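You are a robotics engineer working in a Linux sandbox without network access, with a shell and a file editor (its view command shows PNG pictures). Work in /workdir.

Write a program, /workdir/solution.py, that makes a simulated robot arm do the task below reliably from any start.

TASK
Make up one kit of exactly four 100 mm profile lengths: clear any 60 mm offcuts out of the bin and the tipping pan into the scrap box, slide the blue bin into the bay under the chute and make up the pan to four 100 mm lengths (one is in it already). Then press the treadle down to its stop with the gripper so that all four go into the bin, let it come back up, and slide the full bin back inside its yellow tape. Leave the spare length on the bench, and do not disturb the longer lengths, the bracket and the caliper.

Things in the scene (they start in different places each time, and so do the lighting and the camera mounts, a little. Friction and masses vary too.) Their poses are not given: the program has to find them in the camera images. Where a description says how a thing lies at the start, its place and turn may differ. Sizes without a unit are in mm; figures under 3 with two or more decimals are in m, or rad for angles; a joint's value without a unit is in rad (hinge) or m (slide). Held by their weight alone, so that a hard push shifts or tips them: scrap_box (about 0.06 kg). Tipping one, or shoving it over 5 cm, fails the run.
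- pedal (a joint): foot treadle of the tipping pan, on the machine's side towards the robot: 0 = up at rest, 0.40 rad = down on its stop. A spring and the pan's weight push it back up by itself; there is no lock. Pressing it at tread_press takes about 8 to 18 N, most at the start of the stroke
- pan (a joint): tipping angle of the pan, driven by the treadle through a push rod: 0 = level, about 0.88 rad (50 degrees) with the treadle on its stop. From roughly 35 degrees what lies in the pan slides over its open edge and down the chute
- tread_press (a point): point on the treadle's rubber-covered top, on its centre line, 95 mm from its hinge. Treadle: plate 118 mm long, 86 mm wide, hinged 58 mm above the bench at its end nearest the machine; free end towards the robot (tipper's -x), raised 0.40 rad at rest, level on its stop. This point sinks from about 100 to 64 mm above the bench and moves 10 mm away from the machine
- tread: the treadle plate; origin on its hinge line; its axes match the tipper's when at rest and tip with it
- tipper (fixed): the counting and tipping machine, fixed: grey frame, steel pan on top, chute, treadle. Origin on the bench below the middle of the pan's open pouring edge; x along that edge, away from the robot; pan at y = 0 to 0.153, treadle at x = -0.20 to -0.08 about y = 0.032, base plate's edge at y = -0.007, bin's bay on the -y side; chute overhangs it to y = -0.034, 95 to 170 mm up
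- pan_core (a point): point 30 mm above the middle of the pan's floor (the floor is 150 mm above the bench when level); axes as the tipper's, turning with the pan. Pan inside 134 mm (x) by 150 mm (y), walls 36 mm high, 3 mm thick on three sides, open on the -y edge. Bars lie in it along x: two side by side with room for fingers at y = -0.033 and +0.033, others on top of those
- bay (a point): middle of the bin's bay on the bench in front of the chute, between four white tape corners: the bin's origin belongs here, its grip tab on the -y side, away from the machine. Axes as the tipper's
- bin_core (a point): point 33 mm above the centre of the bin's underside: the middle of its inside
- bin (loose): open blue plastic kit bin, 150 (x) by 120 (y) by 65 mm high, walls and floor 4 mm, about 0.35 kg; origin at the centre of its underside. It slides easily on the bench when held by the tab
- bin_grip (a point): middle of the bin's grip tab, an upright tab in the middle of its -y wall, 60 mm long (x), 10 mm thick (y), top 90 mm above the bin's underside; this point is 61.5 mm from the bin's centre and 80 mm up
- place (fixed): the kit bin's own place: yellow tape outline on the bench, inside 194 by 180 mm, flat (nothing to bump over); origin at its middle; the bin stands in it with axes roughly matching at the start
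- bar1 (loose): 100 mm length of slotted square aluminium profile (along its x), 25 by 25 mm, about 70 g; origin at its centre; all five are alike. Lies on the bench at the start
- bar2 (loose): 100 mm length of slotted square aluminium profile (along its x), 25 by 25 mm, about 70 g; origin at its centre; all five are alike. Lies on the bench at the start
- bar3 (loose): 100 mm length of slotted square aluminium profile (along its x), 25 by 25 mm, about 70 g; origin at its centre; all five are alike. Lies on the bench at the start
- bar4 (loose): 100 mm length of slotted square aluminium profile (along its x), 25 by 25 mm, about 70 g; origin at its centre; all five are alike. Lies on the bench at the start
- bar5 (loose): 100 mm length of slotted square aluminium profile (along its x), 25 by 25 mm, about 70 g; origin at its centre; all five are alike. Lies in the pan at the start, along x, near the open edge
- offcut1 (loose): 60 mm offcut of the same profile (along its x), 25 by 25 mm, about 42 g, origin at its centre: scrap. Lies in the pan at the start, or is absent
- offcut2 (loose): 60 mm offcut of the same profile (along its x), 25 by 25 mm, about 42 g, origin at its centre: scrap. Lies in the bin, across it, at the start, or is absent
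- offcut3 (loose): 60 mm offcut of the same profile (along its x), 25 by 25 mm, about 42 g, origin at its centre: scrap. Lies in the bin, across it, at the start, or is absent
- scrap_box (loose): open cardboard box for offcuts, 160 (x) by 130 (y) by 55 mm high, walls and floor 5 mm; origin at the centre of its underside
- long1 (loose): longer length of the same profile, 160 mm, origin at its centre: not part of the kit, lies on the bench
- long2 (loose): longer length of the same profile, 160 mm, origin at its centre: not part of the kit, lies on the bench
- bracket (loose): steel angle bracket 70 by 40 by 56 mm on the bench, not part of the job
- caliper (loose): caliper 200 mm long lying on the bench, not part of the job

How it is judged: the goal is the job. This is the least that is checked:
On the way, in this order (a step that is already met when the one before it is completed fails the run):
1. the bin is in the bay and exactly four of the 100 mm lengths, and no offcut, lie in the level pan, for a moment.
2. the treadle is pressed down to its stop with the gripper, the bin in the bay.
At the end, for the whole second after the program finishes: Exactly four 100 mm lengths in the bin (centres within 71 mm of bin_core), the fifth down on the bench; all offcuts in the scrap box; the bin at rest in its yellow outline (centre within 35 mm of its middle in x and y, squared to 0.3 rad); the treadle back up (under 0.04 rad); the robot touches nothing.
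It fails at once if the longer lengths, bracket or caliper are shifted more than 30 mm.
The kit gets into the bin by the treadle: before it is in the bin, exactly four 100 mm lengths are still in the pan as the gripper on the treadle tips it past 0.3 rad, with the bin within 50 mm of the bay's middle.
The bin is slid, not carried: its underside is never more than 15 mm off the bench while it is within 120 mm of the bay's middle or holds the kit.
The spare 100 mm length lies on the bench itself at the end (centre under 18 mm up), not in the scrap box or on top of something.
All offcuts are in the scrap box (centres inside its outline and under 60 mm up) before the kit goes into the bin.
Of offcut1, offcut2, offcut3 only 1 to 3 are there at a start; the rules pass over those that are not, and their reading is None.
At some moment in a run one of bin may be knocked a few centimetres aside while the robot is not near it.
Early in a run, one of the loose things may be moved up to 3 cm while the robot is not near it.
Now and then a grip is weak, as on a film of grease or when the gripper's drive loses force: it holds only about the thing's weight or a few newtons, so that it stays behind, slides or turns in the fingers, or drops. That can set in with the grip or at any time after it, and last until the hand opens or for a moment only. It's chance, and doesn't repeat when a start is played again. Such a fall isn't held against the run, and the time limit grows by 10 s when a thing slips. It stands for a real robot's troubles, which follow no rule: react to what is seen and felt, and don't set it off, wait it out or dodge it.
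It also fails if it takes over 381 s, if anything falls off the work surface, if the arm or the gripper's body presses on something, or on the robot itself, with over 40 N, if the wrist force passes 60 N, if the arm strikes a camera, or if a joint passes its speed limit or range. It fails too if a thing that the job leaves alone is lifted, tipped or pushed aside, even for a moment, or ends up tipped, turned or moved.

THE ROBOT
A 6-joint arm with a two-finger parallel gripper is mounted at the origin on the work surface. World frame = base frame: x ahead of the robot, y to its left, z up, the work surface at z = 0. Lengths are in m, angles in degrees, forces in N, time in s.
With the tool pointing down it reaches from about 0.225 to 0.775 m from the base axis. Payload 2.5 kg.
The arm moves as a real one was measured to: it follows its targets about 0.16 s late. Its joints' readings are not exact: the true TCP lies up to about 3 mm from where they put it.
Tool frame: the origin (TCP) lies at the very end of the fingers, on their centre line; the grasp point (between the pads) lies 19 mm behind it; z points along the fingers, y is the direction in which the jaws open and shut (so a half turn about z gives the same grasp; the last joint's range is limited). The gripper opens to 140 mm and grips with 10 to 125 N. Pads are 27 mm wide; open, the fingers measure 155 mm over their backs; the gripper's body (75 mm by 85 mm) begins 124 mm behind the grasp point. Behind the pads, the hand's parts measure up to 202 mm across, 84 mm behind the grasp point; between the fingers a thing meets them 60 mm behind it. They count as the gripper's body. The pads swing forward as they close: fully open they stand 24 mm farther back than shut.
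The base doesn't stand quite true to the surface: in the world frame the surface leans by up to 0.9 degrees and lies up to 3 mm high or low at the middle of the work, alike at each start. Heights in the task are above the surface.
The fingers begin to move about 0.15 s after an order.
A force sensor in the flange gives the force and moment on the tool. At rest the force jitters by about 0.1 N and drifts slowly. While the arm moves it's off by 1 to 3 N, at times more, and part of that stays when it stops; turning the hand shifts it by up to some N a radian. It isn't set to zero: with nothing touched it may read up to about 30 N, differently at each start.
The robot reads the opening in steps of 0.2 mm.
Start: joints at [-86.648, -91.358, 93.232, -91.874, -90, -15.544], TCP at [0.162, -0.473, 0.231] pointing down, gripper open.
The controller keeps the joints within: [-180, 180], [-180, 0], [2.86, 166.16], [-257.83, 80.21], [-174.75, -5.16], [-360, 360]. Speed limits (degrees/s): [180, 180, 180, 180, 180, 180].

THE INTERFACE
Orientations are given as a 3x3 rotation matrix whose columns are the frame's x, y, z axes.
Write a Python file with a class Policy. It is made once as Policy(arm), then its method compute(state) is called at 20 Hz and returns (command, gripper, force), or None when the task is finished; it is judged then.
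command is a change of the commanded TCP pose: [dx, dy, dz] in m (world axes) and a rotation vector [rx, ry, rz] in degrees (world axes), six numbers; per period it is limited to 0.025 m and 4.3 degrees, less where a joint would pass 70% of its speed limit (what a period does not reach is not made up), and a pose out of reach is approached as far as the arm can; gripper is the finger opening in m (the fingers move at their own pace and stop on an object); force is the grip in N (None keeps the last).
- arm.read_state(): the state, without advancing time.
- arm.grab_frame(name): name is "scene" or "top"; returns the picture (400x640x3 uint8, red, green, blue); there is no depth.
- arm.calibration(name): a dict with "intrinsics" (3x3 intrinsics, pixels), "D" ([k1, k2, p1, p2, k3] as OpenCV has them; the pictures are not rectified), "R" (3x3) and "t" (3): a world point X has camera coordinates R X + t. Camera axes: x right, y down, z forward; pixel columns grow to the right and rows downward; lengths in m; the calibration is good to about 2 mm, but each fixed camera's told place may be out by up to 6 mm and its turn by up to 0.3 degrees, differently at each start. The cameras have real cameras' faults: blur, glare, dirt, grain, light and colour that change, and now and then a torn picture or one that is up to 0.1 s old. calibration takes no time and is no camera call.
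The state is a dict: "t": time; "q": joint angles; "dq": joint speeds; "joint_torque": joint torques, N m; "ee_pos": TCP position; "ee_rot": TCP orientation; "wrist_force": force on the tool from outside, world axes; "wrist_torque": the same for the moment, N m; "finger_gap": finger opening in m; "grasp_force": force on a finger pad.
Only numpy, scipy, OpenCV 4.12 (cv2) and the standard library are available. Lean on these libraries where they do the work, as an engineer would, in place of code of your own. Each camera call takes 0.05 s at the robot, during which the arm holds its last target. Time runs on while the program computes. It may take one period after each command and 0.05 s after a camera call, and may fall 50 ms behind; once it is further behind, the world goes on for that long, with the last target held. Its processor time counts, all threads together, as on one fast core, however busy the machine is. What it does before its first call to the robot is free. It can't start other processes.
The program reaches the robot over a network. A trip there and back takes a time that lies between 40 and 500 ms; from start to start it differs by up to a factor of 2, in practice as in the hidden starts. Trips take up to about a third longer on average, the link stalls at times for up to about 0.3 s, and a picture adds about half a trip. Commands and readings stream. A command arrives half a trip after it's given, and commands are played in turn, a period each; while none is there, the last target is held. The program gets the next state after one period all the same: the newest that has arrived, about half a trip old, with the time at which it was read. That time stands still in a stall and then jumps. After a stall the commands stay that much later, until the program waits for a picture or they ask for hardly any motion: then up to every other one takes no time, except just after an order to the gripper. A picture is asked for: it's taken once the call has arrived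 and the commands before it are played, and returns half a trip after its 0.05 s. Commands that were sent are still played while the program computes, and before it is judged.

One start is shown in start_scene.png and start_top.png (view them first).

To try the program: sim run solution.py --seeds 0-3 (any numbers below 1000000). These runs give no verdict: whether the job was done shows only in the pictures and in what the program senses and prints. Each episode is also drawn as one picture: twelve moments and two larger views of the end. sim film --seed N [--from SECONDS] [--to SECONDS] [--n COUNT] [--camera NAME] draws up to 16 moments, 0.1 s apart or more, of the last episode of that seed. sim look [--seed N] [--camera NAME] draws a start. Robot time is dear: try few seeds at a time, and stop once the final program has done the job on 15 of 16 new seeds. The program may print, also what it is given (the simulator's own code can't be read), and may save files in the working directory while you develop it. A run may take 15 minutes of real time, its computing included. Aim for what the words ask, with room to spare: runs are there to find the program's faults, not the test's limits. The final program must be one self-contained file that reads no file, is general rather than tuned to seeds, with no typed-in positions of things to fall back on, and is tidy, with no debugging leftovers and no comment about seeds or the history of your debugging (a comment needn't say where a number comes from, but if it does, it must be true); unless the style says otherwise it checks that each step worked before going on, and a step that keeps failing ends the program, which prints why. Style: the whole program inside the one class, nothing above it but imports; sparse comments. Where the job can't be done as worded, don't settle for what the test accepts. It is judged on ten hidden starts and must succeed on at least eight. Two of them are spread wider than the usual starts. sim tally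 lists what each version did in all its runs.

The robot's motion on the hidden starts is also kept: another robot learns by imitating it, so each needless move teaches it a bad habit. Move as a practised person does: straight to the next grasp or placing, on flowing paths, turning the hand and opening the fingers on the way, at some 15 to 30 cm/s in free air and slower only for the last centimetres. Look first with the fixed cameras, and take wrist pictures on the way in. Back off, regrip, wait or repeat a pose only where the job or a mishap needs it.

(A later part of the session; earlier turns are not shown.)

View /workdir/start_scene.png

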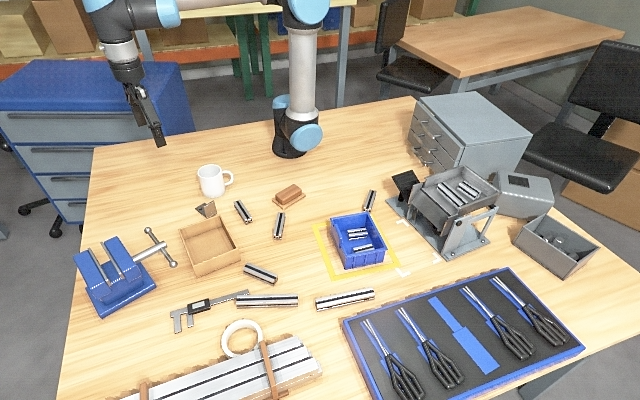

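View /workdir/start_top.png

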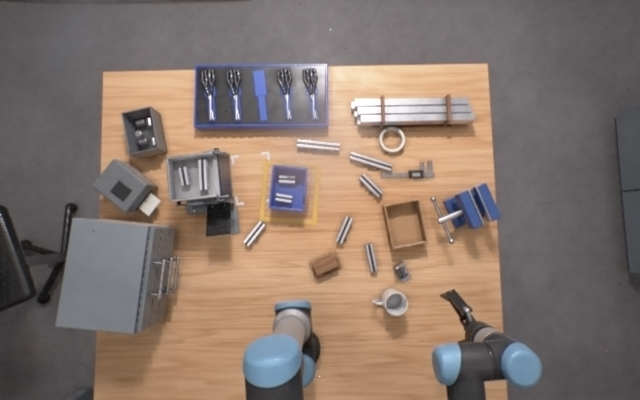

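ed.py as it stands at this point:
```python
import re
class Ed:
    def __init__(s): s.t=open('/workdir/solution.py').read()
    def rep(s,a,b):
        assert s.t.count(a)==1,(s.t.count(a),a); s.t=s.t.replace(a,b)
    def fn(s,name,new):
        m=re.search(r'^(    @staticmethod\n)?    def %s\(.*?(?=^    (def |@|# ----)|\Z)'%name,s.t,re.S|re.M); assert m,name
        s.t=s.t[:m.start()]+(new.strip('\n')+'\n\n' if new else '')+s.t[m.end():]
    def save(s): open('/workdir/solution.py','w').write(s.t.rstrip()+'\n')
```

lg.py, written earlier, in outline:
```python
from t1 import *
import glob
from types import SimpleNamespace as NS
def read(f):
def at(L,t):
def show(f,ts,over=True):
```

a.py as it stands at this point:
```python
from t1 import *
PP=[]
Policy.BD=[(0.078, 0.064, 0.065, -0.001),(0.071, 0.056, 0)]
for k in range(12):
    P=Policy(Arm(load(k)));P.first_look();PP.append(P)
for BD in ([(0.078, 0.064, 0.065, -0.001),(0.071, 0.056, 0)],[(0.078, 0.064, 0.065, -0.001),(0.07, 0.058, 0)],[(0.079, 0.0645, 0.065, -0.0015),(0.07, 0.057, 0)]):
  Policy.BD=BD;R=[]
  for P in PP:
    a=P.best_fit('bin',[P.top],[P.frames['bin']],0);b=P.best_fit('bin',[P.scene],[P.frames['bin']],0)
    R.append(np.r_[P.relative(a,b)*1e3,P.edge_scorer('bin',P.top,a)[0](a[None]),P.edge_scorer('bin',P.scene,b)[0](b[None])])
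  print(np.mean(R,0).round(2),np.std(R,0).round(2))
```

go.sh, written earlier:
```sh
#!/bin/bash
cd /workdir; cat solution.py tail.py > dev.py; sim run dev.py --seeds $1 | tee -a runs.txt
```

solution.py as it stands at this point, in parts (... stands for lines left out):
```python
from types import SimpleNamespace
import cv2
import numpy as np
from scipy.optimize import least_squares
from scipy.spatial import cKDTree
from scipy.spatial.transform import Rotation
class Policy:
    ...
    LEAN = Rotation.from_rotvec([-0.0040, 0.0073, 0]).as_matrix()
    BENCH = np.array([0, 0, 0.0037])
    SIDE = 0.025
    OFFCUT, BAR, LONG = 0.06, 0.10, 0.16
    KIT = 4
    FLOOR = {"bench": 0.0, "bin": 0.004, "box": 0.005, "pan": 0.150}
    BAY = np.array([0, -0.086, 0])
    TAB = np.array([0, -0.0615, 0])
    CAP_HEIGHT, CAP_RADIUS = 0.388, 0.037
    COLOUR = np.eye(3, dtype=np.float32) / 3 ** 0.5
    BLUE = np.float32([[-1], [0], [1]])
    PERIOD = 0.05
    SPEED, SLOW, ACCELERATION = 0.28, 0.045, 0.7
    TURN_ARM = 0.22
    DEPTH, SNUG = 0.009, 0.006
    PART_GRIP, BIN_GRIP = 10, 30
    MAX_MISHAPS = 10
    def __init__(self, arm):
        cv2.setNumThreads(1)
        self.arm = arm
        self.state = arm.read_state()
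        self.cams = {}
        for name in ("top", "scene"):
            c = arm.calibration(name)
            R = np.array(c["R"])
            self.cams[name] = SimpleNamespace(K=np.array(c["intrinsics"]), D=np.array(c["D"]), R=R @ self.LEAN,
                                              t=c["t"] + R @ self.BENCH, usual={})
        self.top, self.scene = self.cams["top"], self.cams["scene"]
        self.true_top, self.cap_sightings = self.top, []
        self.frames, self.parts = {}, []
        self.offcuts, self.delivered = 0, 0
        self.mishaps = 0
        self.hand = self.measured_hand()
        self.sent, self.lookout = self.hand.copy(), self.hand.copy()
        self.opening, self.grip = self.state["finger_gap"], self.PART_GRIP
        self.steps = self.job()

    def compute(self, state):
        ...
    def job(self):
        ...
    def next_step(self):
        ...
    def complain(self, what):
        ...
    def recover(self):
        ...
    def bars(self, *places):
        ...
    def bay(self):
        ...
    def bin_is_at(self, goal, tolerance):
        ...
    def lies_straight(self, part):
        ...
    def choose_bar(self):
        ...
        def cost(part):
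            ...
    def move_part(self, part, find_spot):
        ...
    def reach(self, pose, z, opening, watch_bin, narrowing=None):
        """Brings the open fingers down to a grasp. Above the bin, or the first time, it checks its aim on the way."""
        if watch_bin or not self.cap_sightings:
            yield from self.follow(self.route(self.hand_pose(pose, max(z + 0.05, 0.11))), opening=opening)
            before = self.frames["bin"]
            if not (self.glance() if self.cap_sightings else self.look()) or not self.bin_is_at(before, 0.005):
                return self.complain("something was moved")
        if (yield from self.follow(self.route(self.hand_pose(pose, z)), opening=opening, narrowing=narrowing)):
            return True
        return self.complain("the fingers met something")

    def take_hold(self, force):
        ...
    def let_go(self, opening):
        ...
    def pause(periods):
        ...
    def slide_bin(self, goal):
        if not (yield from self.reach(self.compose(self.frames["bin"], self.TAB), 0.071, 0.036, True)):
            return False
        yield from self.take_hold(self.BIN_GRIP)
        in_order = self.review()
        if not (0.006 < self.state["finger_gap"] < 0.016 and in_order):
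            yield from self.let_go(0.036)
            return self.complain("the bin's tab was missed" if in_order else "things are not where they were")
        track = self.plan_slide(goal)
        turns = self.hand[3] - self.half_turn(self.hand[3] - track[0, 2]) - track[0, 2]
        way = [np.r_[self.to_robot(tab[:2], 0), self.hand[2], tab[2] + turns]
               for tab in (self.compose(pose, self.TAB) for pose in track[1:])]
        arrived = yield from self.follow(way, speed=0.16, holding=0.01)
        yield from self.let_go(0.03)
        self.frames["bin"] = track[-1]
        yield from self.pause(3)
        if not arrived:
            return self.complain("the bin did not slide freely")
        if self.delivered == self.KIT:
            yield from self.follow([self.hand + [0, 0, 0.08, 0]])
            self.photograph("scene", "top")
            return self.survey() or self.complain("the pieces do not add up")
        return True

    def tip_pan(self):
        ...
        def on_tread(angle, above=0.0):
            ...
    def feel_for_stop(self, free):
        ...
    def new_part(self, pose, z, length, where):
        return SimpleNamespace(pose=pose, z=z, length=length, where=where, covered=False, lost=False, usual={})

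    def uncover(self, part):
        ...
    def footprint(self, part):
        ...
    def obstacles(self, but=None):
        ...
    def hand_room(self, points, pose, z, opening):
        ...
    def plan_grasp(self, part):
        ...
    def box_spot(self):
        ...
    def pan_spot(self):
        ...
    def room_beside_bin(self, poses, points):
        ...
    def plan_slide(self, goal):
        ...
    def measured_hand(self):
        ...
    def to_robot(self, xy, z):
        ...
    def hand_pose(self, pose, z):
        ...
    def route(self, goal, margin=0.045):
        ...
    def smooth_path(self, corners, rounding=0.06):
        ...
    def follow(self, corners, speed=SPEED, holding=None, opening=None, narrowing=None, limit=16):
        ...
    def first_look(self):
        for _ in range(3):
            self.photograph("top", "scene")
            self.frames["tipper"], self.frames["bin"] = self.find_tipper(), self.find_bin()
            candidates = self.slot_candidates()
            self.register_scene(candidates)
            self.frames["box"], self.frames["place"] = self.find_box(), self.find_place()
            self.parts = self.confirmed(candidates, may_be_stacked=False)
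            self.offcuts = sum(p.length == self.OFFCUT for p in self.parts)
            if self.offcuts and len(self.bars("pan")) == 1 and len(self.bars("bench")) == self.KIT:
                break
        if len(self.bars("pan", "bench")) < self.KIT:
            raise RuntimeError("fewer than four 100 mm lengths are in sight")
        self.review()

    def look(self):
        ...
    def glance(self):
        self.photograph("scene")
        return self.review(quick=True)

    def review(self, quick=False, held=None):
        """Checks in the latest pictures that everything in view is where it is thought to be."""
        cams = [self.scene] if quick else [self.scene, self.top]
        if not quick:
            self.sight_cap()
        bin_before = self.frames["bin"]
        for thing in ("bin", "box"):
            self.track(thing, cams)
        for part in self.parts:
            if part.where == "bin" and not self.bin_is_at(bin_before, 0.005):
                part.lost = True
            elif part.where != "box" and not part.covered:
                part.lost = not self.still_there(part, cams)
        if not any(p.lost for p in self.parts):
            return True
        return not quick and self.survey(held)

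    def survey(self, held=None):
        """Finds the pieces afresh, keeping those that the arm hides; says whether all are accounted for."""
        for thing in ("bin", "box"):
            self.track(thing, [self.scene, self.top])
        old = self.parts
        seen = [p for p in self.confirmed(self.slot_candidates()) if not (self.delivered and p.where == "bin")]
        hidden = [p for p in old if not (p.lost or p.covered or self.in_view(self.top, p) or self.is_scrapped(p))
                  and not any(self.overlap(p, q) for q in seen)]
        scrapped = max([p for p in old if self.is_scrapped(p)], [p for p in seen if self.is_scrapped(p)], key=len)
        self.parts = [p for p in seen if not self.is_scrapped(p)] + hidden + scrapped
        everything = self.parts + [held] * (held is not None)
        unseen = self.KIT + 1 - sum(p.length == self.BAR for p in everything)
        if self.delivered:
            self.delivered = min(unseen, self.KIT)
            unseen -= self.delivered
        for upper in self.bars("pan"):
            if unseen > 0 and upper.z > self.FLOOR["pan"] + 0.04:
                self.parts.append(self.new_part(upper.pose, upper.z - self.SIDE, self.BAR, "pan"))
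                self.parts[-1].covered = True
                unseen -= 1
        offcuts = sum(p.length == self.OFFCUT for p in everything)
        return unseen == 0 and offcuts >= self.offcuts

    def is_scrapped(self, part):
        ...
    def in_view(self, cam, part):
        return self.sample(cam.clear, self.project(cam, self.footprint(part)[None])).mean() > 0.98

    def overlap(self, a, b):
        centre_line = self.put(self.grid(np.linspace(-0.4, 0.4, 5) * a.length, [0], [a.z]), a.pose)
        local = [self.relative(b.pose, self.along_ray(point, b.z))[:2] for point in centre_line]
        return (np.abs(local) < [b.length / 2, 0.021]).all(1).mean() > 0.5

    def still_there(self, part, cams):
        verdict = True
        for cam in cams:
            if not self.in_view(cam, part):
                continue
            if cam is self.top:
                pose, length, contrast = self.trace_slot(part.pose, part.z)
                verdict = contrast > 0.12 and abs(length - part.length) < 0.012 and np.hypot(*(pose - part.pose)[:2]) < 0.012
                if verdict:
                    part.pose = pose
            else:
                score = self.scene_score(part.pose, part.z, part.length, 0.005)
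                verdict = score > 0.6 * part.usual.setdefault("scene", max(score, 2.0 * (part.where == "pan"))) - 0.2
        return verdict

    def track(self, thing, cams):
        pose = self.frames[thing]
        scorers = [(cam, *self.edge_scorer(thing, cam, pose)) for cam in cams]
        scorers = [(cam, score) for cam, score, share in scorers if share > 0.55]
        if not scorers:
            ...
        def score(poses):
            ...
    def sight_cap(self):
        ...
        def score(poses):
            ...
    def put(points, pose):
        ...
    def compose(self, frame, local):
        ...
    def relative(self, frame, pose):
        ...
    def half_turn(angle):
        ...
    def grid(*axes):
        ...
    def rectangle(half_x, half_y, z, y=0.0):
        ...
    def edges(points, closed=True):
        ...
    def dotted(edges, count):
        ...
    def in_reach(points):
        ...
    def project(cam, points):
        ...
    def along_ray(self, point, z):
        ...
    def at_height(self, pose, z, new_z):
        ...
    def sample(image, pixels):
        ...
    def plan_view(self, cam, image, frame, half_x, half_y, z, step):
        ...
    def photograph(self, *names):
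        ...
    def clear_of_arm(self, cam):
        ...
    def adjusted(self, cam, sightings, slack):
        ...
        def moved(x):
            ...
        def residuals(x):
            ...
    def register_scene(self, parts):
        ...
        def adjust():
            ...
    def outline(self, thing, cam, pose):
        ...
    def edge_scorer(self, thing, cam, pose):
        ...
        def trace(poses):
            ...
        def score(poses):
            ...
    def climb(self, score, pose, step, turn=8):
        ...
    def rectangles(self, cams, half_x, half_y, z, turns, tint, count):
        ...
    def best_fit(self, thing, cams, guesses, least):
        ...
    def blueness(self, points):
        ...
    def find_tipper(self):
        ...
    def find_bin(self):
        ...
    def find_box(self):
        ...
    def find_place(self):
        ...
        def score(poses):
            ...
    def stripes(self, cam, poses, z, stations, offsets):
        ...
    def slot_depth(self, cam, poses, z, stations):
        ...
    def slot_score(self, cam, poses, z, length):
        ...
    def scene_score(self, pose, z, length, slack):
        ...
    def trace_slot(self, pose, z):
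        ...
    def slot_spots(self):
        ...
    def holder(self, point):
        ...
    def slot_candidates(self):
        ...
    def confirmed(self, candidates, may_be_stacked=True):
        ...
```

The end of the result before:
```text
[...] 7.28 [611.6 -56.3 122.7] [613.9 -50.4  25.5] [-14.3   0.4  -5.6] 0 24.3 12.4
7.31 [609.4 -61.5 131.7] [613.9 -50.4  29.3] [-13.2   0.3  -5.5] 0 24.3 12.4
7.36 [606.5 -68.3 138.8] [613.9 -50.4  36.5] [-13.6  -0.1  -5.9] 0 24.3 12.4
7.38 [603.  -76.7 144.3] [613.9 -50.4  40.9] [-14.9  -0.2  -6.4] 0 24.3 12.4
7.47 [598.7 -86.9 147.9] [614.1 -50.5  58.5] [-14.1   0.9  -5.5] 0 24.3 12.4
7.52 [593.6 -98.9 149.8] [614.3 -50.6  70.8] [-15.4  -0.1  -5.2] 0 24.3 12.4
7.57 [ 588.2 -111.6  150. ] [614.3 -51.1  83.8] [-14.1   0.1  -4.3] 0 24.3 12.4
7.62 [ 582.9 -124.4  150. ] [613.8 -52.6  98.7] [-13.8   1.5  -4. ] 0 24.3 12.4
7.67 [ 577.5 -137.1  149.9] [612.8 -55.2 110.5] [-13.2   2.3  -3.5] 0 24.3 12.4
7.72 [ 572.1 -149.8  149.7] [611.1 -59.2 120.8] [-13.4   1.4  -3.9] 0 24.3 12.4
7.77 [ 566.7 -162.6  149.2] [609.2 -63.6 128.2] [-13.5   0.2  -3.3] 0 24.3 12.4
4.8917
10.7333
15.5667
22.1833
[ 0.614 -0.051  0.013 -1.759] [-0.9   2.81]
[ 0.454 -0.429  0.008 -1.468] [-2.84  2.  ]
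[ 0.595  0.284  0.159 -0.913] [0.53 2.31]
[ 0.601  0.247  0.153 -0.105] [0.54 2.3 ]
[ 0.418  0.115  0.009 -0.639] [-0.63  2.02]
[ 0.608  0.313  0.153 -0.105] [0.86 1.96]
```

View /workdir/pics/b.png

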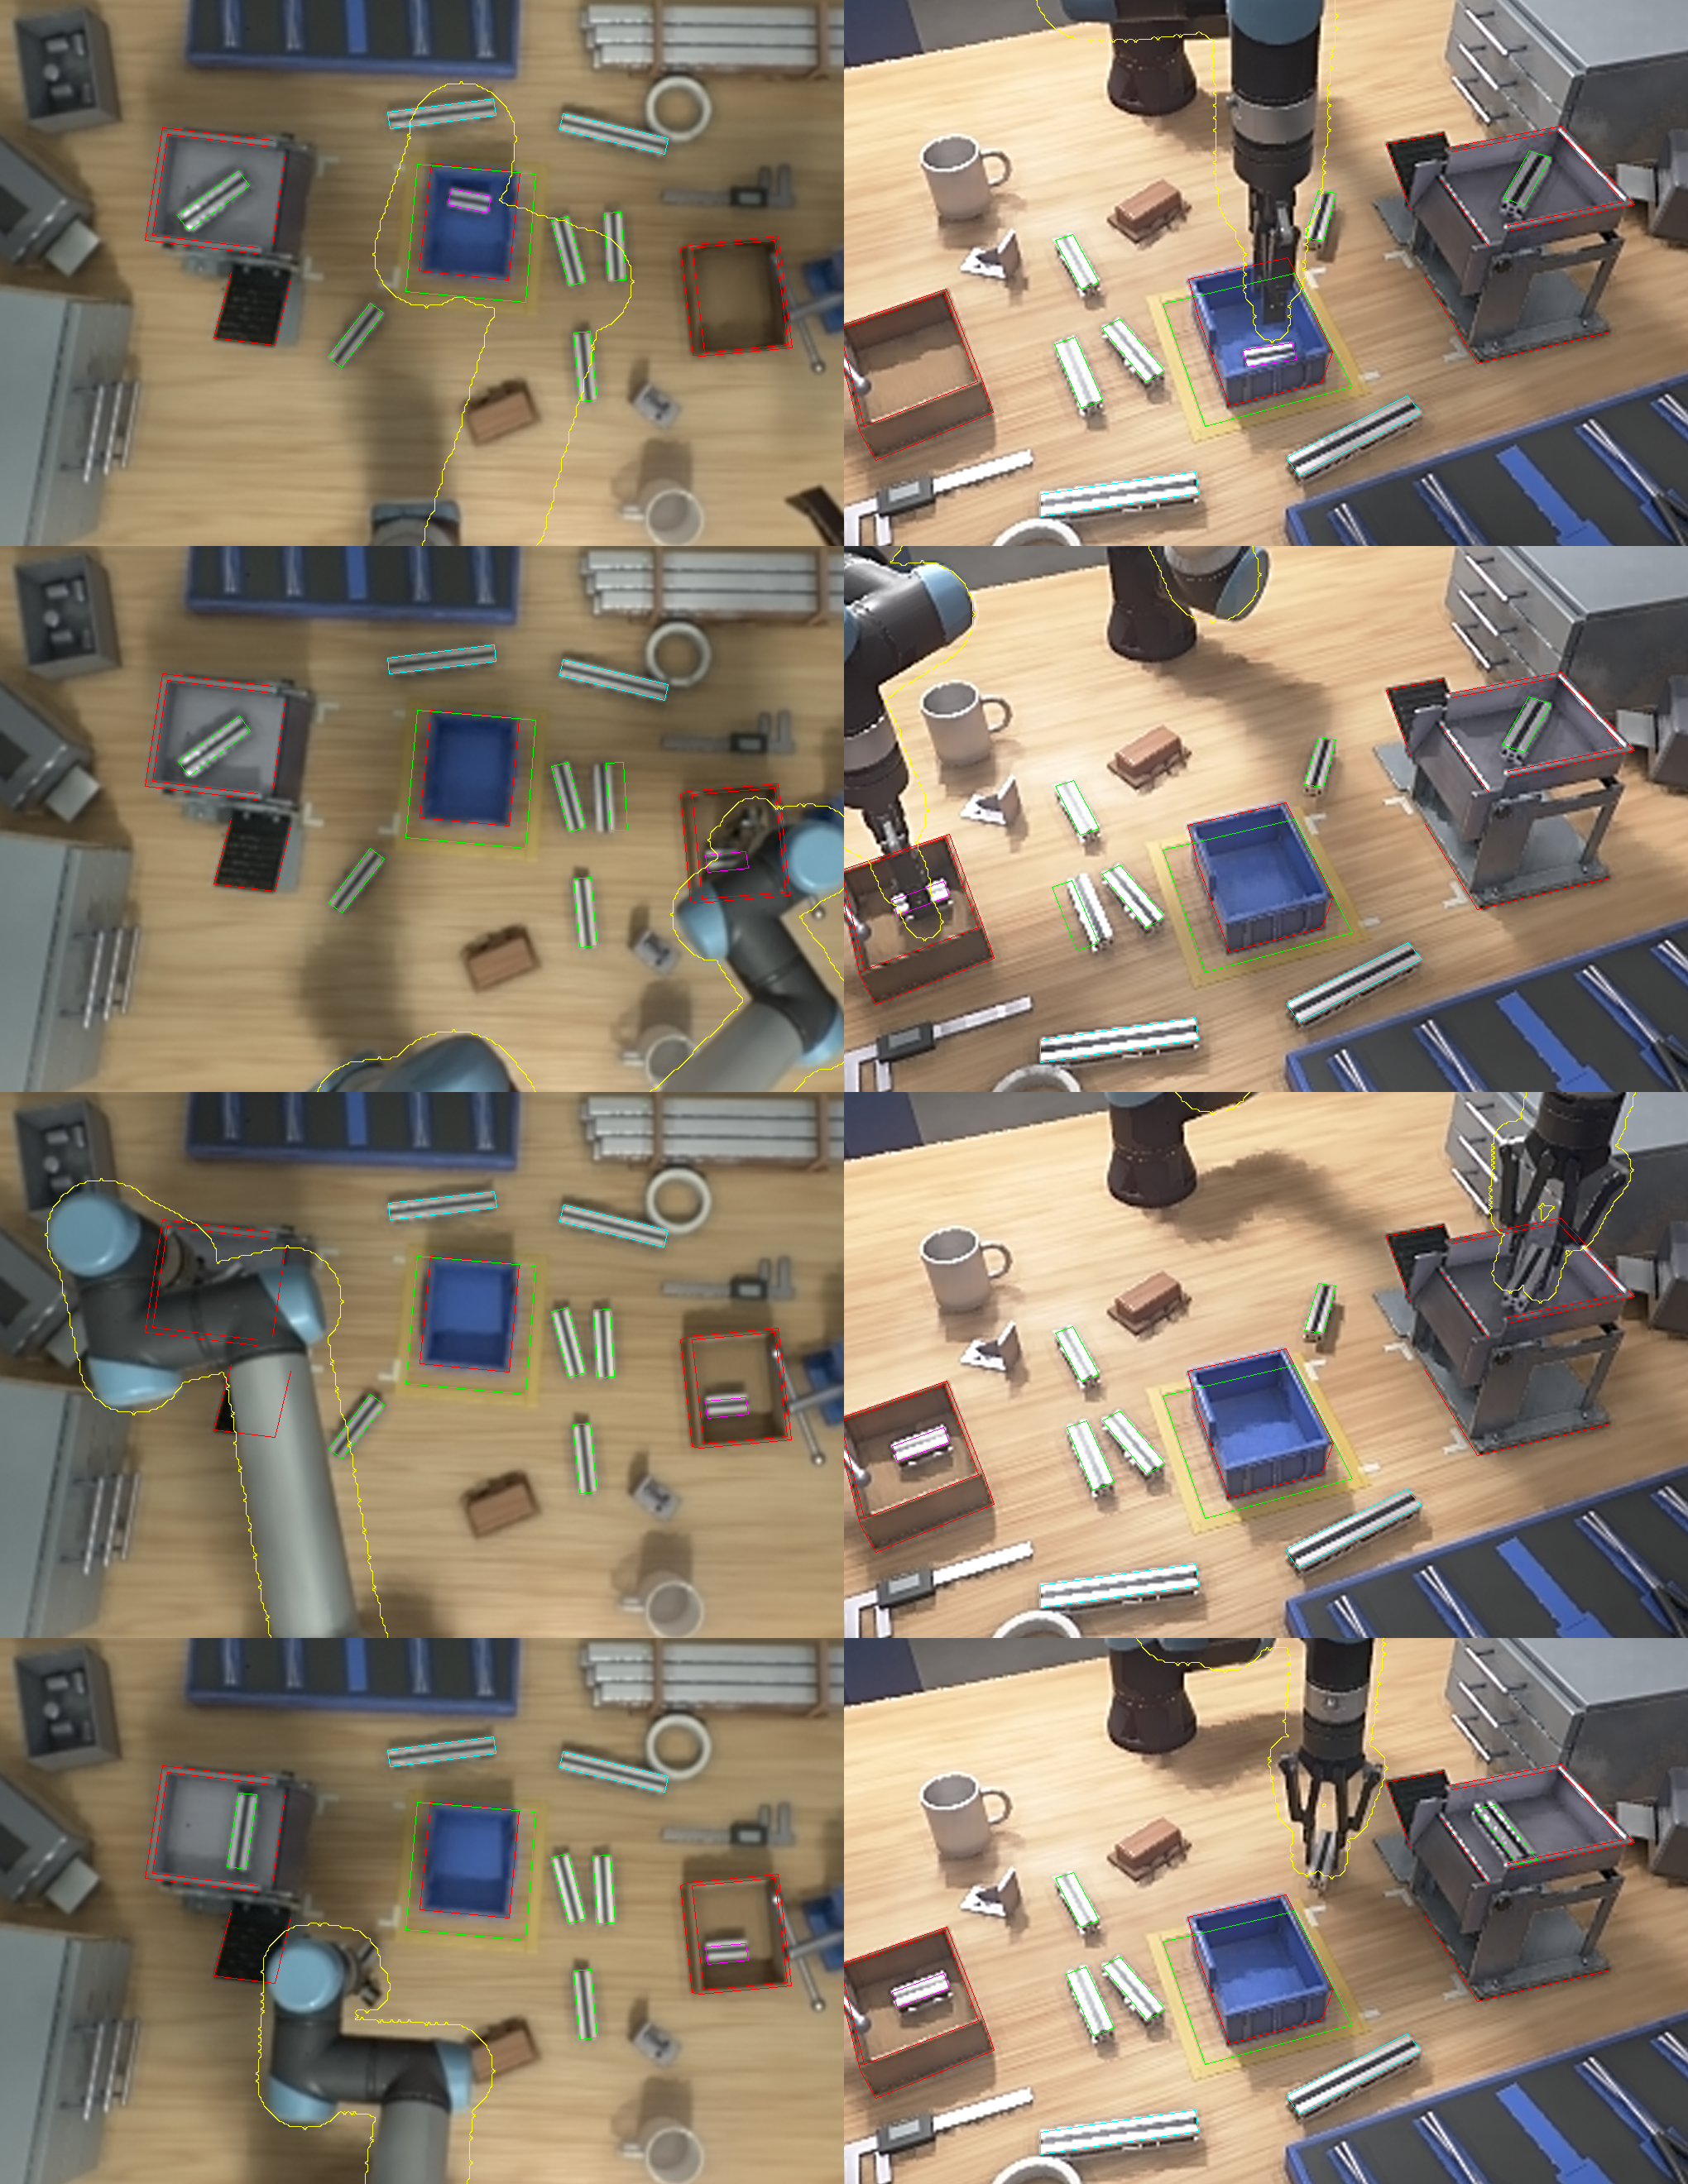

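```bash
cd /workdir; python3 - <<'E'
from ed import Ed
e=Ed()
e.fn('slot_candidates','''
    def examine(self, pose, z, where):
        """The length of profile whose slot the top camera sees near a pose, if there is one."""
        pose, length, contrast = self.trace_slot(pose, z)
        part = self.new_part(pose, z, min((self.OFFCUT, self.BAR, self.LONG), key=lambda n: abs(n - length)), where)
        outer_left, left, right, outer_right = self.stripes(
            self.top, pose[None], z, np.linspace(-0.35, 0.35, 7) * part.length, [-0.017, -0.008, 0.008, 0.017])[0].mean(0)
        stands_out = min(left - outer_left, right - outer_right)
        misfit, lopsided = abs(length - part.length), abs(left - right)
        part.plain = stands_out > 0.2 * contrast and misfit < 0.007 and lopsided < 0.12 * contrast
        part.merit = contrast + 0.3 * stands_out
        return part if contrast > 0.15 and misfit < 0.011 and lopsided < 0.3 * contrast and stands_out > -0.06 else None

    def slot_candidates(self):
        found = []
        for spot in self.slot_spots()[:60]:
            if any((abs(self.relative(self.at_height(p.pose, p.z, self.SIDE), spot)[:2]) < [p.length / 2, 0.005]).all()
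                   for p in found):
                continue
            where = self.holder(np.r_[spot[:2], self.SIDE])
            z = self.FLOOR[where] + self.SIDE
            part = self.examine(self.at_height(spot, self.SIDE, z), z, where)
            if part and self.in_view(self.top, part):
                found.append(part)
        return found
''')
e.fn('still_there','''
    def still_there(self, part, cams):
        """Whether a piece is where it should be, as far as the cameras can see it; refines its pose."""
        if any(cam is self.top for cam in cams) and self.in_view(self.top, part):
            seen = self.examine(part.pose, part.z, part.where)
            if not seen or seen.length != part.length or np.hypot(*(seen.pose - part.pose)[:2]) > 0.015:
                return False
            part.pose = seen.pose
        if not self.in_view(self.scene, part):
            return True
        score = self.scene_score(part.pose, part.z, part.length, 0.004)
        if part.usual is None:
            part.usual = max(score, 1.5 * (part.where == "pan"))
        return score > 0.6 * part.usual - 0.3
''')
e.rep(", usual={})\n\n    def uncover",", usual=None)\n\n    def uncover")
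e.rep("""        self.review()

    def look""","""        self.review(quick=True)

    def look""")
e.rep("""        if watch_bin or not self.cap_sightings:""","""        if watch_bin or not self.cap_sightings:""")
e.rep("max(z + 0.05, 0.11)","z + 0.045 if narrowing is None else z + 0.1")
e.save()
E
time ./go.sh 1,4,5,6
```

```text
seed 1: ran (75.3 s, 1.48 s of it while the program computed)
  peaks (forces smoothed over 0.04 s; joint_speed as a share of its limit): {'wrist_N': 31.32, 'joint_speed': 0.25}
  printed:
    log /workdir/log/run_18616_2813.pkl
    0.5 move_part ('pan', 0.06, [0.546, 0.328, 0.107]) cal [-0.  0.]
    12.5 move_part ('bench', 0.1, [0.415, 0.079, 2.215]) cal [ 9.2 -9.5]
    20.0 move_part ('bench', 0.1, [0.413, -0.098, 2.259]) cal [10.3 -9.2]
        placed err [-1.  -0.6]
    27.8 move_part ('bench', 0.1, [0.573, -0.201, 0.022]) cal [10.7 -9.6]
        placed err [-1. -1.]
    35.9 slide_bin  cal [10.8 -9.6]
        placed err [-1.  -1.6]
    42.2 tip_pan  cal [10.9 -9.7]
      45.2 bin moved [-27. -41. -18.]
    45.2 s: the bin was moved out of the bay
    45.2 slide_bin  cal [11.  -9.7]
    50.3 tip_pan  cal [11.1 -9.6]
        stop True 0.0606 2.0 16.9
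    58.9 slide_bin  cal [11.1 -9.6]
    61.4 s: something was moved
      65.1 survey True box60 ben100 ben160 ben160
    65.1 slide_bin  cal [11.1 -9.6]
      73.7 survey True box60 ben100 ben160 ben160
    Done: the kit is in the bin and the bin is in its place.
seed 4: stopped at 6.57 s: the force at the wrist passed 60 N (6.57 s, 0.89 s of it while the program computed)
  peaks (forces smoothed over 0.04 s; joint_speed as a share of its limit): {'wrist_N': 60.82, 'joint_speed': 0.26}
  printed:
    log /workdir/log/run_18616_6672.pkl
    0.6 move_part ('bin', 0.06, [0.611, -0.046, 1.389]) cal [0. 0.]
seed 5: stopped at 16.34 s: the force at the wrist passed 60 N (16.34 s, 0.86 s of it while the program computed)
  peaks (forces smoothed over 0.04 s; joint_speed as a share of its limit): {'wrist_N': 63.2, 'joint_speed': 0.26}
  printed:
    log /workdir/log/run_18616_5274.pkl
    0.8 move_part ('bin', 0.06, [0.625, 0.007, 1.414]) cal [0. 0.]
    11.8 move_part ('bin', 0.06, [0.554, 0.024, 1.487]) cal [ 4.4 -3.1]
seed 6: stopped at 16.06 s: the force at the wrist passed 60 N (16.06 s, 1.51 s of it while the program computed)
  peaks (forces smoothed over 0.04 s; joint_speed as a share of its limit): {'wrist_N': 62.12, 'joint_speed': 0.23}
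  printed:
    log /workdir/log/run_18616_8757.pkl
    0.6 move_part ('bin', 0.06, [0.539, -0.004, 1.747]) cal [0. 0.]
      11.4 survey True bin60 box60 pan60 ben100 ben100 ben100 ben100 pan100 ben160 ben160
      11.4 bin moved [-0. 33. 42.]
      11.4 bin 0.06 [ 0.471 -0.017  1.744] lost
    11.4 move_part ('bin', 0.06, [0.472, 0.01, 1.768]) cal [ 7.6 -0.3]
seed 1 drawn, picture: /workdir/pics/film_30_1.png
seed 4 drawn, picture: /workdir/pics/film_30_4.png
seed 5 drawn, picture: /workdir/pics/film_30_5.png
seed 6 drawn, picture: /workdir/pics/film_30_6.png
4 run

real	2m13.751s
user	0m0.051s
sys	0m0.019s
```

```bash
cd /workdir; python3 lg.py tr 18616_6672 5.2 7; python3 lg.py tr 18616_5274 15 17; python3 lg.py tr 18616_8757 14.8 17;  cat > a.py <<'E'
from lg import *
ims=[]
for f,t in(('18616_6672',4),('18616_5274',14),('18616_8757',14)):
    L=read(f);P,pics=at(L,t);p=[p for p in P.parts if p.where=='bin'][0];g=P.plan_grasp(p)
    print(P.relative(P.frames['bin'],p.pose).round(4),g, P.to_robot(p.pose[:2],0)-p.pose[:2])
    last=[x for x in L if x[0]=='pic' and x[1]=='scene'][-1]
    u=P.project(P.scene,np.r_[p.pose[:2],.06]).astype(int)-50
    for im in(pics['scene'],last[2]): ims.append(cv2.resize(im[u[1]:u[1]+100,u[0]:u[0]+100],None,fx=5,fy=5,interpolation=cv2.INTER_CUBIC))
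    P0,pics=at(L,t-3.5); o=P.plan_view(P.top,pics['top'],P0.frames['bin'],.1,.1,.05,.0004)[0][::-1,::-1][:500,:500].copy();o[::25,::5]=255; ims.append(o)
cv2.imwrite('pics/a.png',grid(ims,3))
E
python3 a.py
```

View /workdir/pics/a.png

```text
5.47 [612.3 -46.3 109.3] [611.3 -46.  113. ] [-14.4   0.3  -4.3] 39 39.0 0.0
5.54 [613.4 -46.6 104.9] [611.3 -46.  113. ] [-14.6   0.3  -4.1] 39 39.0 0.0
5.58 [615.  -47.1  98.8] [611.3 -46.  113. ] [-14.5   0.5  -3.8] 39 39.0 0.0
5.64 [616.7 -47.6  91. ] [611.3 -46.  113. ] [-14.5   0.5  -4. ] 39 39.0 0.0
5.68 [617.9 -48.   81.3] [611.3 -46.  113. ] [-14.6   0.5  -4. ] 39 39.0 0.0
5.74 [618.7 -48.2  69.7] [611.4 -46.  112.9] [-14.4   0.1  -3.7] 39 39.0 0.0
5.79 [619.1 -48.4  58.4] [611.5 -46.1 112.4] [-15.    0.4  -3.4] 39 39.0 0.0
5.85 [619.2 -48.4  48.9] [612.1 -46.2 110.8] [-15.1   0.   -3.3] 39 39.0 0.0
5.88 [619.2 -48.4  41.1] [612.6 -46.4 109.1] [-15.7   0.   -3.2] 39 39.0 0.0
5.93 [619.2 -48.4  35.2] [613.5 -46.7 105.4] [-15.3   0.1  -3.6] 39 39.0 0.0
5.98 [619.2 -48.4  31. ] [614.9 -47.1 100.1] [-14.4  -0.1  -3.3] 39 39.0 0.0
6.03 [619.2 -48.4  28.5] [616.  -47.4  94.5] [-14.4  -0.1  -3. ] 39 39.0 0.0
6.08 [619.2 -48.4  26.3] [617.2 -47.8  86.2] [-14.3   0.2  -3.5] 31 39.0 0.0
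6.11 [619.2 -48.4  24. ] [617.8 -48.   80.2] [-14.6   0.5  -3.8] 31 39.0 0.0
6.15 [619.2 -48.4  21.8] [618.4 -48.1  72.3] [-14.    0.2  -5.1] 31 39.0 0.0
6.25 [619.2 -48.4  19.5] [619.  -48.3  53.9] [-14.9   0.4  -4.3] 31 39.0 0.0
6.30 [619.2 -48.4  17.3] [619.  -48.4  46.1] [-15.4  -0.2  -4.3] 31 39.0 0.0
6.34 [619.2 -48.4  15. ] [619.  -48.4  40.7] [-15.1   0.3  -5.4] 31 39.0 0.0
6.39 [619.2 -48.4  13.5] [619.  -48.4  35.7] [-14.1  -0.2  -4.6] 31 39.0 0.0
6.45 [619.2 -48.4  13. ] [619.1 -48.4  31.3] [-16.6   1.1   7.8] 31 39.0 5.9
15.18 [561.7  20.6 109.2] [561.6  20.4 113.2] [  3.3 -14.2  -2.6] 43 42.9 0.0
15.26 [561.7  20.6 104.6] [561.6  20.5 113.1] [  3.1 -14.3  -2.6] 43 42.9 0.0
15.26 [561.7  20.5  98.3] [561.6  20.5 113.1] [  3.1 -14.3  -2.6] 43 42.9 0.0
15.26 [561.8  20.5  90.3] [561.6  20.5 113.1] [  3.1 -14.3  -2.6] 43 42.9 0.0
15.39 [561.8  20.5  80.5] [561.7  20.6 113. ] [  3.5 -14.4  -2.7] 43 42.9 0.0
15.45 [561.8  20.5  68.9] [561.7  20.6 112.8] [  3.6 -14.5  -2.6] 43 42.9 0.0
15.51 [561.8  20.5  57.7] [561.7  20.6 112.4] [  3.5 -14.5  -3. ] 43 42.9 0.0
15.56 [561.8  20.5  48.2] [561.7  20.6 112. ] [  3.3 -14.4  -2.2] 43 42.9 0.0
15.59 [561.8  20.5  40.6] [561.8  20.6 111.3] [  3.5 -14.4  -2.1] 43 42.9 0.0
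15.65 [561.8  20.5  34.7] [561.9  20.5 108.8] [  4.2 -15.1  -1.4] 43 42.9 0.0
15.70 [561.8  20.5  30.7] [562.   20.5 105. ] [  3.7 -14.9  -2.8] 43 42.9 0.0
15.76 [561.8  20.5  28.3] [562.1  20.5  98.5] [  3.7 -13.8  -2.4] 43 42.9 0.0
15.81 [561.8  20.5  26. ] [562.2  20.4  91.1] [  4.2 -14.7  -1.9] 31 42.9 0.0
15.86 [561.8  20.5  23.8] [562.3  20.4  82.2] [  4.4 -15.3  -1.9] 31 42.9 0.0
15.91 [561.8  20.5  21.5] [562.3  20.4  72.3] [  2.9 -14.9  -2.4] 31 42.9 0.0
15.96 [561.8  20.5  19.3] [562.1  20.4  62.5] [  3.4 -14.5  -3.7] 31 42.9 0.0
16.00 [561.8  20.5  17. ] [562.   20.4  54.9] [  3.6 -15.3  -2.9] 31 42.9 0.0
16.05 [561.8  20.5  14.8] [561.9  20.4  46.9] [  3.5 -14.5  -3.4] 31 42.9 0.0
16.10 [561.8  20.5  13.4] [561.8  20.5  40.4] [  4.  -14.4  -2.5] 31 42.9 0.0
16.16 [561.8  20.5  13. ] [561.7  20.5  34.6] [  4.  -15.1  -3.4] 31 42.9 0.0
14.97 [479.    9.5 109.2] [479.    9.5 113. ] [-6.1 16.1  2.7] 39 39.0 0.0
15.03 [479.1   9.5 104.6] [479.    9.5 113. ] [-6.2 15.8  2.6] 39 39.0 0.0
15.07 [479.1   9.5  98.3] [479.    9.5 113. ] [-6.1 15.9  2.6] 39 39.0 0.0
15.13 [479.1   9.5  90.3] [479.    9.5 113. ] [-5.8 15.9  2.5] 39 39.0 0.0
15.18 [479.2   9.5  80.5] [479.    9.5 113. ] [-6.1 15.8  2.5] 39 39.0 0.0
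15.22 [479.2   9.5  68.9] [479.    9.5 112.9] [-5.8 16.   2.8] 39 39.0 0.0
15.28 [479.2   9.5  57.7] [479.1   9.5 112.3] [-6.1 16.   2.5] 39 39.0 0.0
15.33 [479.2   9.5  48.2] [479.1   9.5 110.9] [-6.3 15.3  3. ] 39 39.0 0.0
15.38 [479.2   9.5  40.6] [479.2   9.5 108.9] [-5.6 16.7  3.1] 39 39.0 0.0
15.41 [479.2   9.5  34.7] [479.3   9.4 106.8] [-5.3 16.8  3. ] 39 39.0 0.0
15.48 [479.2   9.5  30.7] [479.5   9.4  99.4] [-7.5 15.7  2.6] 39 39.0 0.0
15.51 [479.2   9.5  28.3] [479.5   9.4  96.1] [-5.9 15.5  3.8] 39 39.0 0.0
15.54 [479.2   9.5  26. ] [479.6   9.4  91. ] [-6.6 15.9  2.7] 31 39.0 0.0
15.62 [479.2   9.5  23.8] [479.7   9.3  75.6] [-6.  16.2  2.3] 31 39.0 0.0
15.68 [479.2   9.5  21.5] [479.6   9.3  65.7] [-4.9 16.1  1.7] 31 39.0 0.0
15.73 [479.2   9.5  19.3] [479.5   9.4  54.9] [-5.7 16.6  1.8] 31 39.0 0.0
15.78 [479.2   9.5  17. ] [479.4   9.4  46.9] [-6.1 14.9  1.2] 31 39.0 0.0
15.82 [479.2   9.5  14.8] [479.2   9.4  41.4] [-5.3 15.4  1.2] 31 39.0 0.0
15.88 [479.2   9.5  13.4] [479.1   9.5  35.4] [-5.8 15.8  1.3] 31 39.0 0.0
15.93 [479.2   9.5  13. ] [479.1   9.5  31.5] [-6.8 15.7  1.7] 31 39.0 0.0
[0.0345 0.0038 1.4827] namespace(pose=array([ 0.61130883, -0.04599133,  1.38871669]), z=0.013, offset=[0, 0, 0], width=0.025, opening=0.039, room=0.007, value=0.0077) [ 0.00788653 -0.00240577]
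[-0.0392  0.0084  1.6789] namespace(pose=array([0.55428679, 0.02374162, 1.48692536]), z=0.013, offset=[0, 0, 0], width=0.025, opening=0.035, room=0.005, value=0.0055) [ 0.00452741 -0.00304355]
[-3.660e-02 -1.100e-03  1.752e+00] namespace(pose=array([0.47459946, 0.01030946, 1.76802747]), z=0.013, offset=[0, -0.003, 0], width=0.025, opening=0.043, room=np.float64(0.0058899914199138925), value=np.float64(0.0061789905619052815)) [ 0.00756744 -0.00027941]
```

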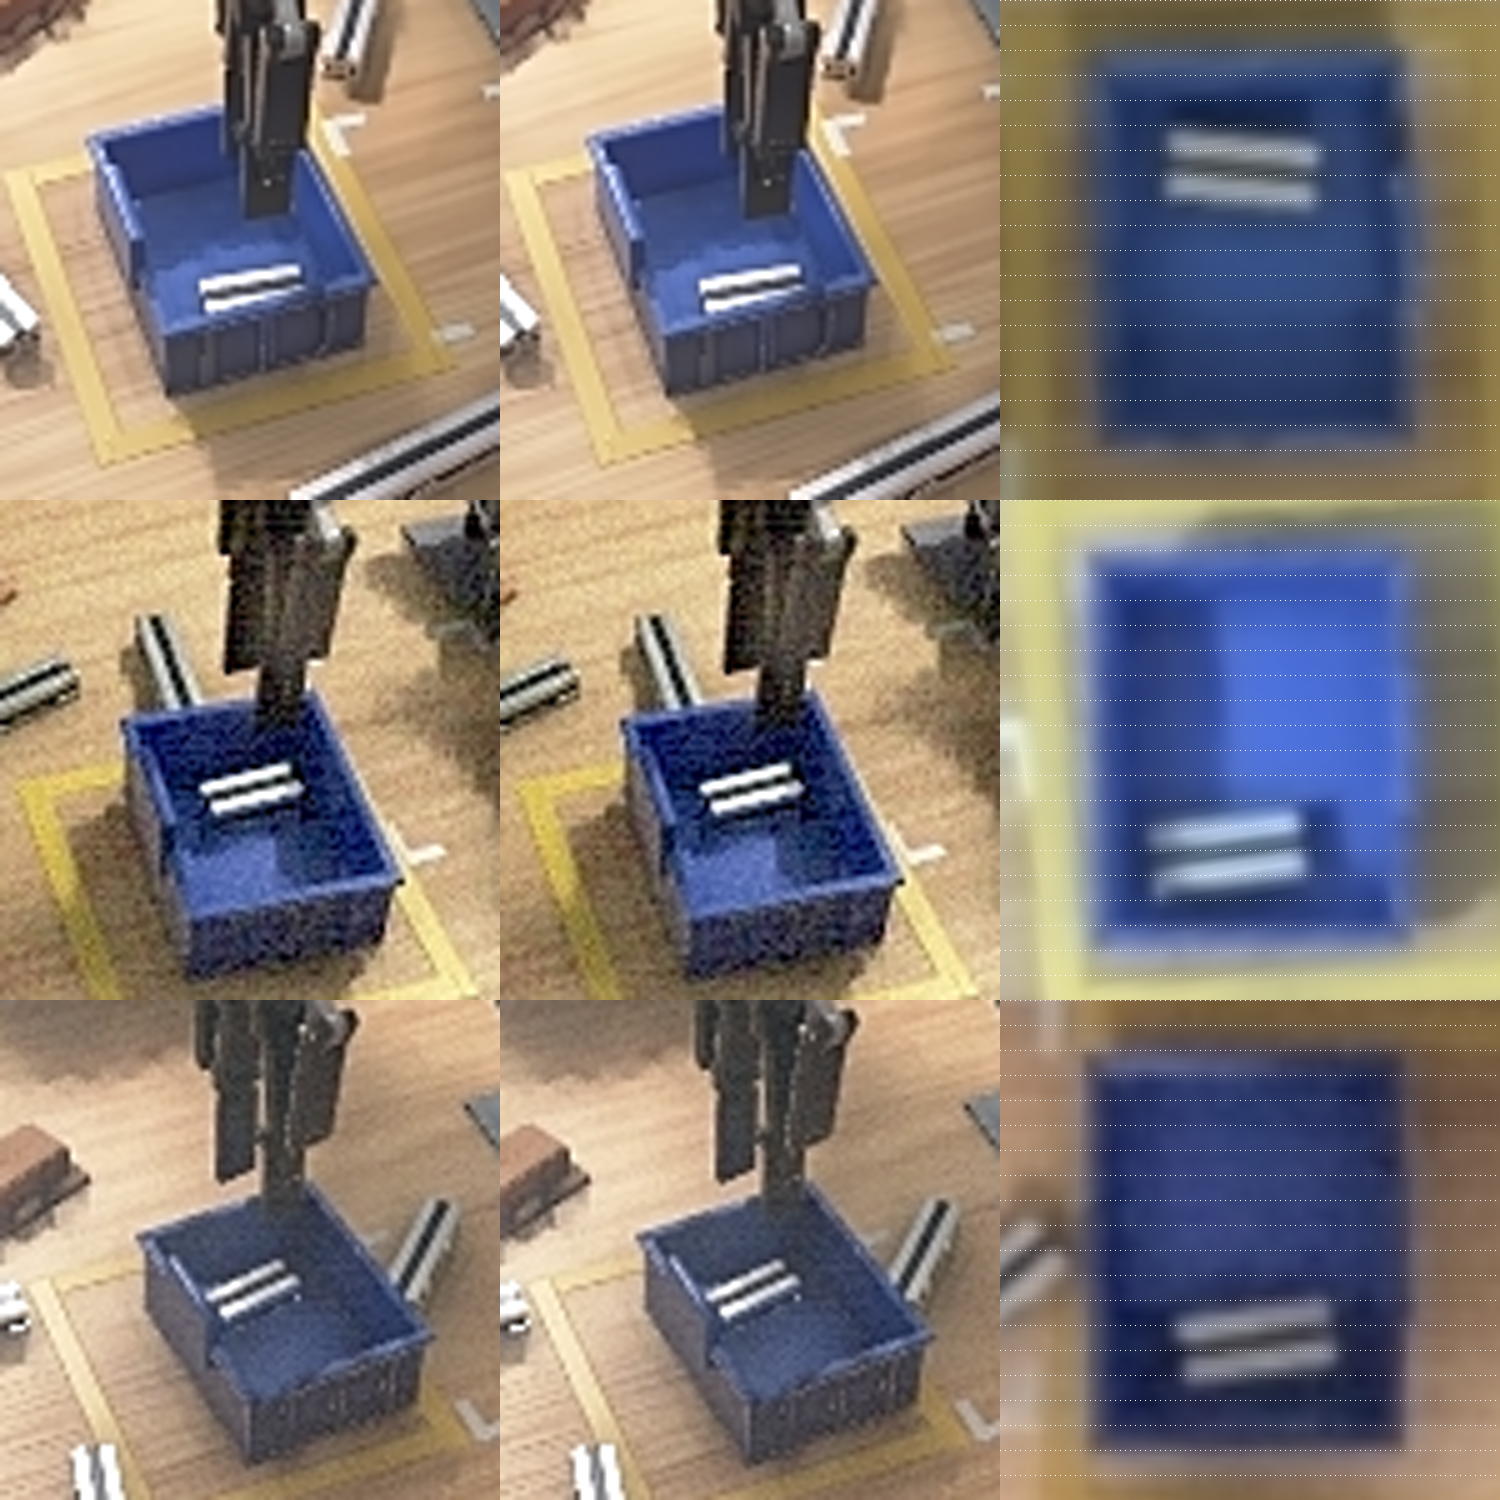

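```bash
cd /workdir; cat > a.py <<'E'
from lg import *
ims=[]
for f,t in(('18616_6672',4),('18616_5274',14),('18616_8757',14),('18616_2813',4),('0191',4),('0191',14)):
    L=read(f);S=[x[1] for x in L if x[0]=='st']
    if t!=4 and f!='0191' or f=='18616_6672':
      for s in S[-3:]: print(f,s['ee_pos'][2].round(4),(s['wrist_force']-S[-5]['wrist_force']).round(2),(s['wrist_torque']-S[-5]['wrist_torque']).round(3))
    P,pics=at(L,t);h=P.measured_hand();c=P.to_robot(h[:2],h[2])-h[:2];g=P.state['finger_gap']/2
    pose=np.r_[h[:2]-c,h[3]]
    u=P.project(P.scene,np.r_[pose[:2],h[2]+.03]).astype(int)-28
    z=cv2.resize(pics['scene'][u[1]:u[1]+56,u[0]:u[0]+56],None,fx=10,fy=10,interpolation=cv2.INTER_CUBIC);z=(255*(z/255)**.6).astype(np.uint8)
    for s in(1,-1):
        for zz,w in((0,.0075),(.044,.013),(.076,.031)):
            E=P.edges(P.rectangle(.0135,w/2,h[2]+zz,s*(g+w/2)))
            for a,b in ((P.project(P.scene,P.put(E,pose))-u+.5)*10-.5).round().astype(int): cv2.line(z,tuple(map(int,a)),tuple(map(int,b)),(255,0,0) if zz==0 else (0,255,0),1)
    ims.append(z);print(c)
cv2.imwrite('pics/a.png',grid(ims,3))
E
python3 a.py
```

View /workdir/pics/a.png

```text
18616_6672 0.0401 [-0.17 -0.1  -1.04] [-0.015 -0.005  0.025]
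18616_6672 0.0351 [ 0.75 -0.58 -0.29] [-0.025 -0.009  0.026]
18616_6672 0.0306 [-1.73  0.77 12.13] [0.183 0.031 0.029]
[ 0.00763381 -0.00231645]
18616_5274 0.0464 [ 0.08 -0.07  0.26] [-0.014  0.056  0.003]
18616_5274 0.0399 [0.61 0.06 1.18] [-0.002  0.038  0.016]
18616_5274 0.0342 [ 0.63 -0.64  0.25] [-0.028  0.033  0.001]
[ 0.0044013  -0.00287406]
18616_8757 0.0415 [ 0.36 -1.2  -0.69] [-0.004 -0.005  0.032]
18616_8757 0.0355 [-0.16 -0.76 -0.59] [-0.031  0.014  0.025]
18616_8757 0.0317 [-1.18 -0.9  -0.17] [-0.021  0.018  0.031]
[ 0.00736332 -0.00021106]
[ 0.00631833 -0.00516416]
[-0.00236457 -0.00316874]
[-0.00193605 -0.00375544]
```

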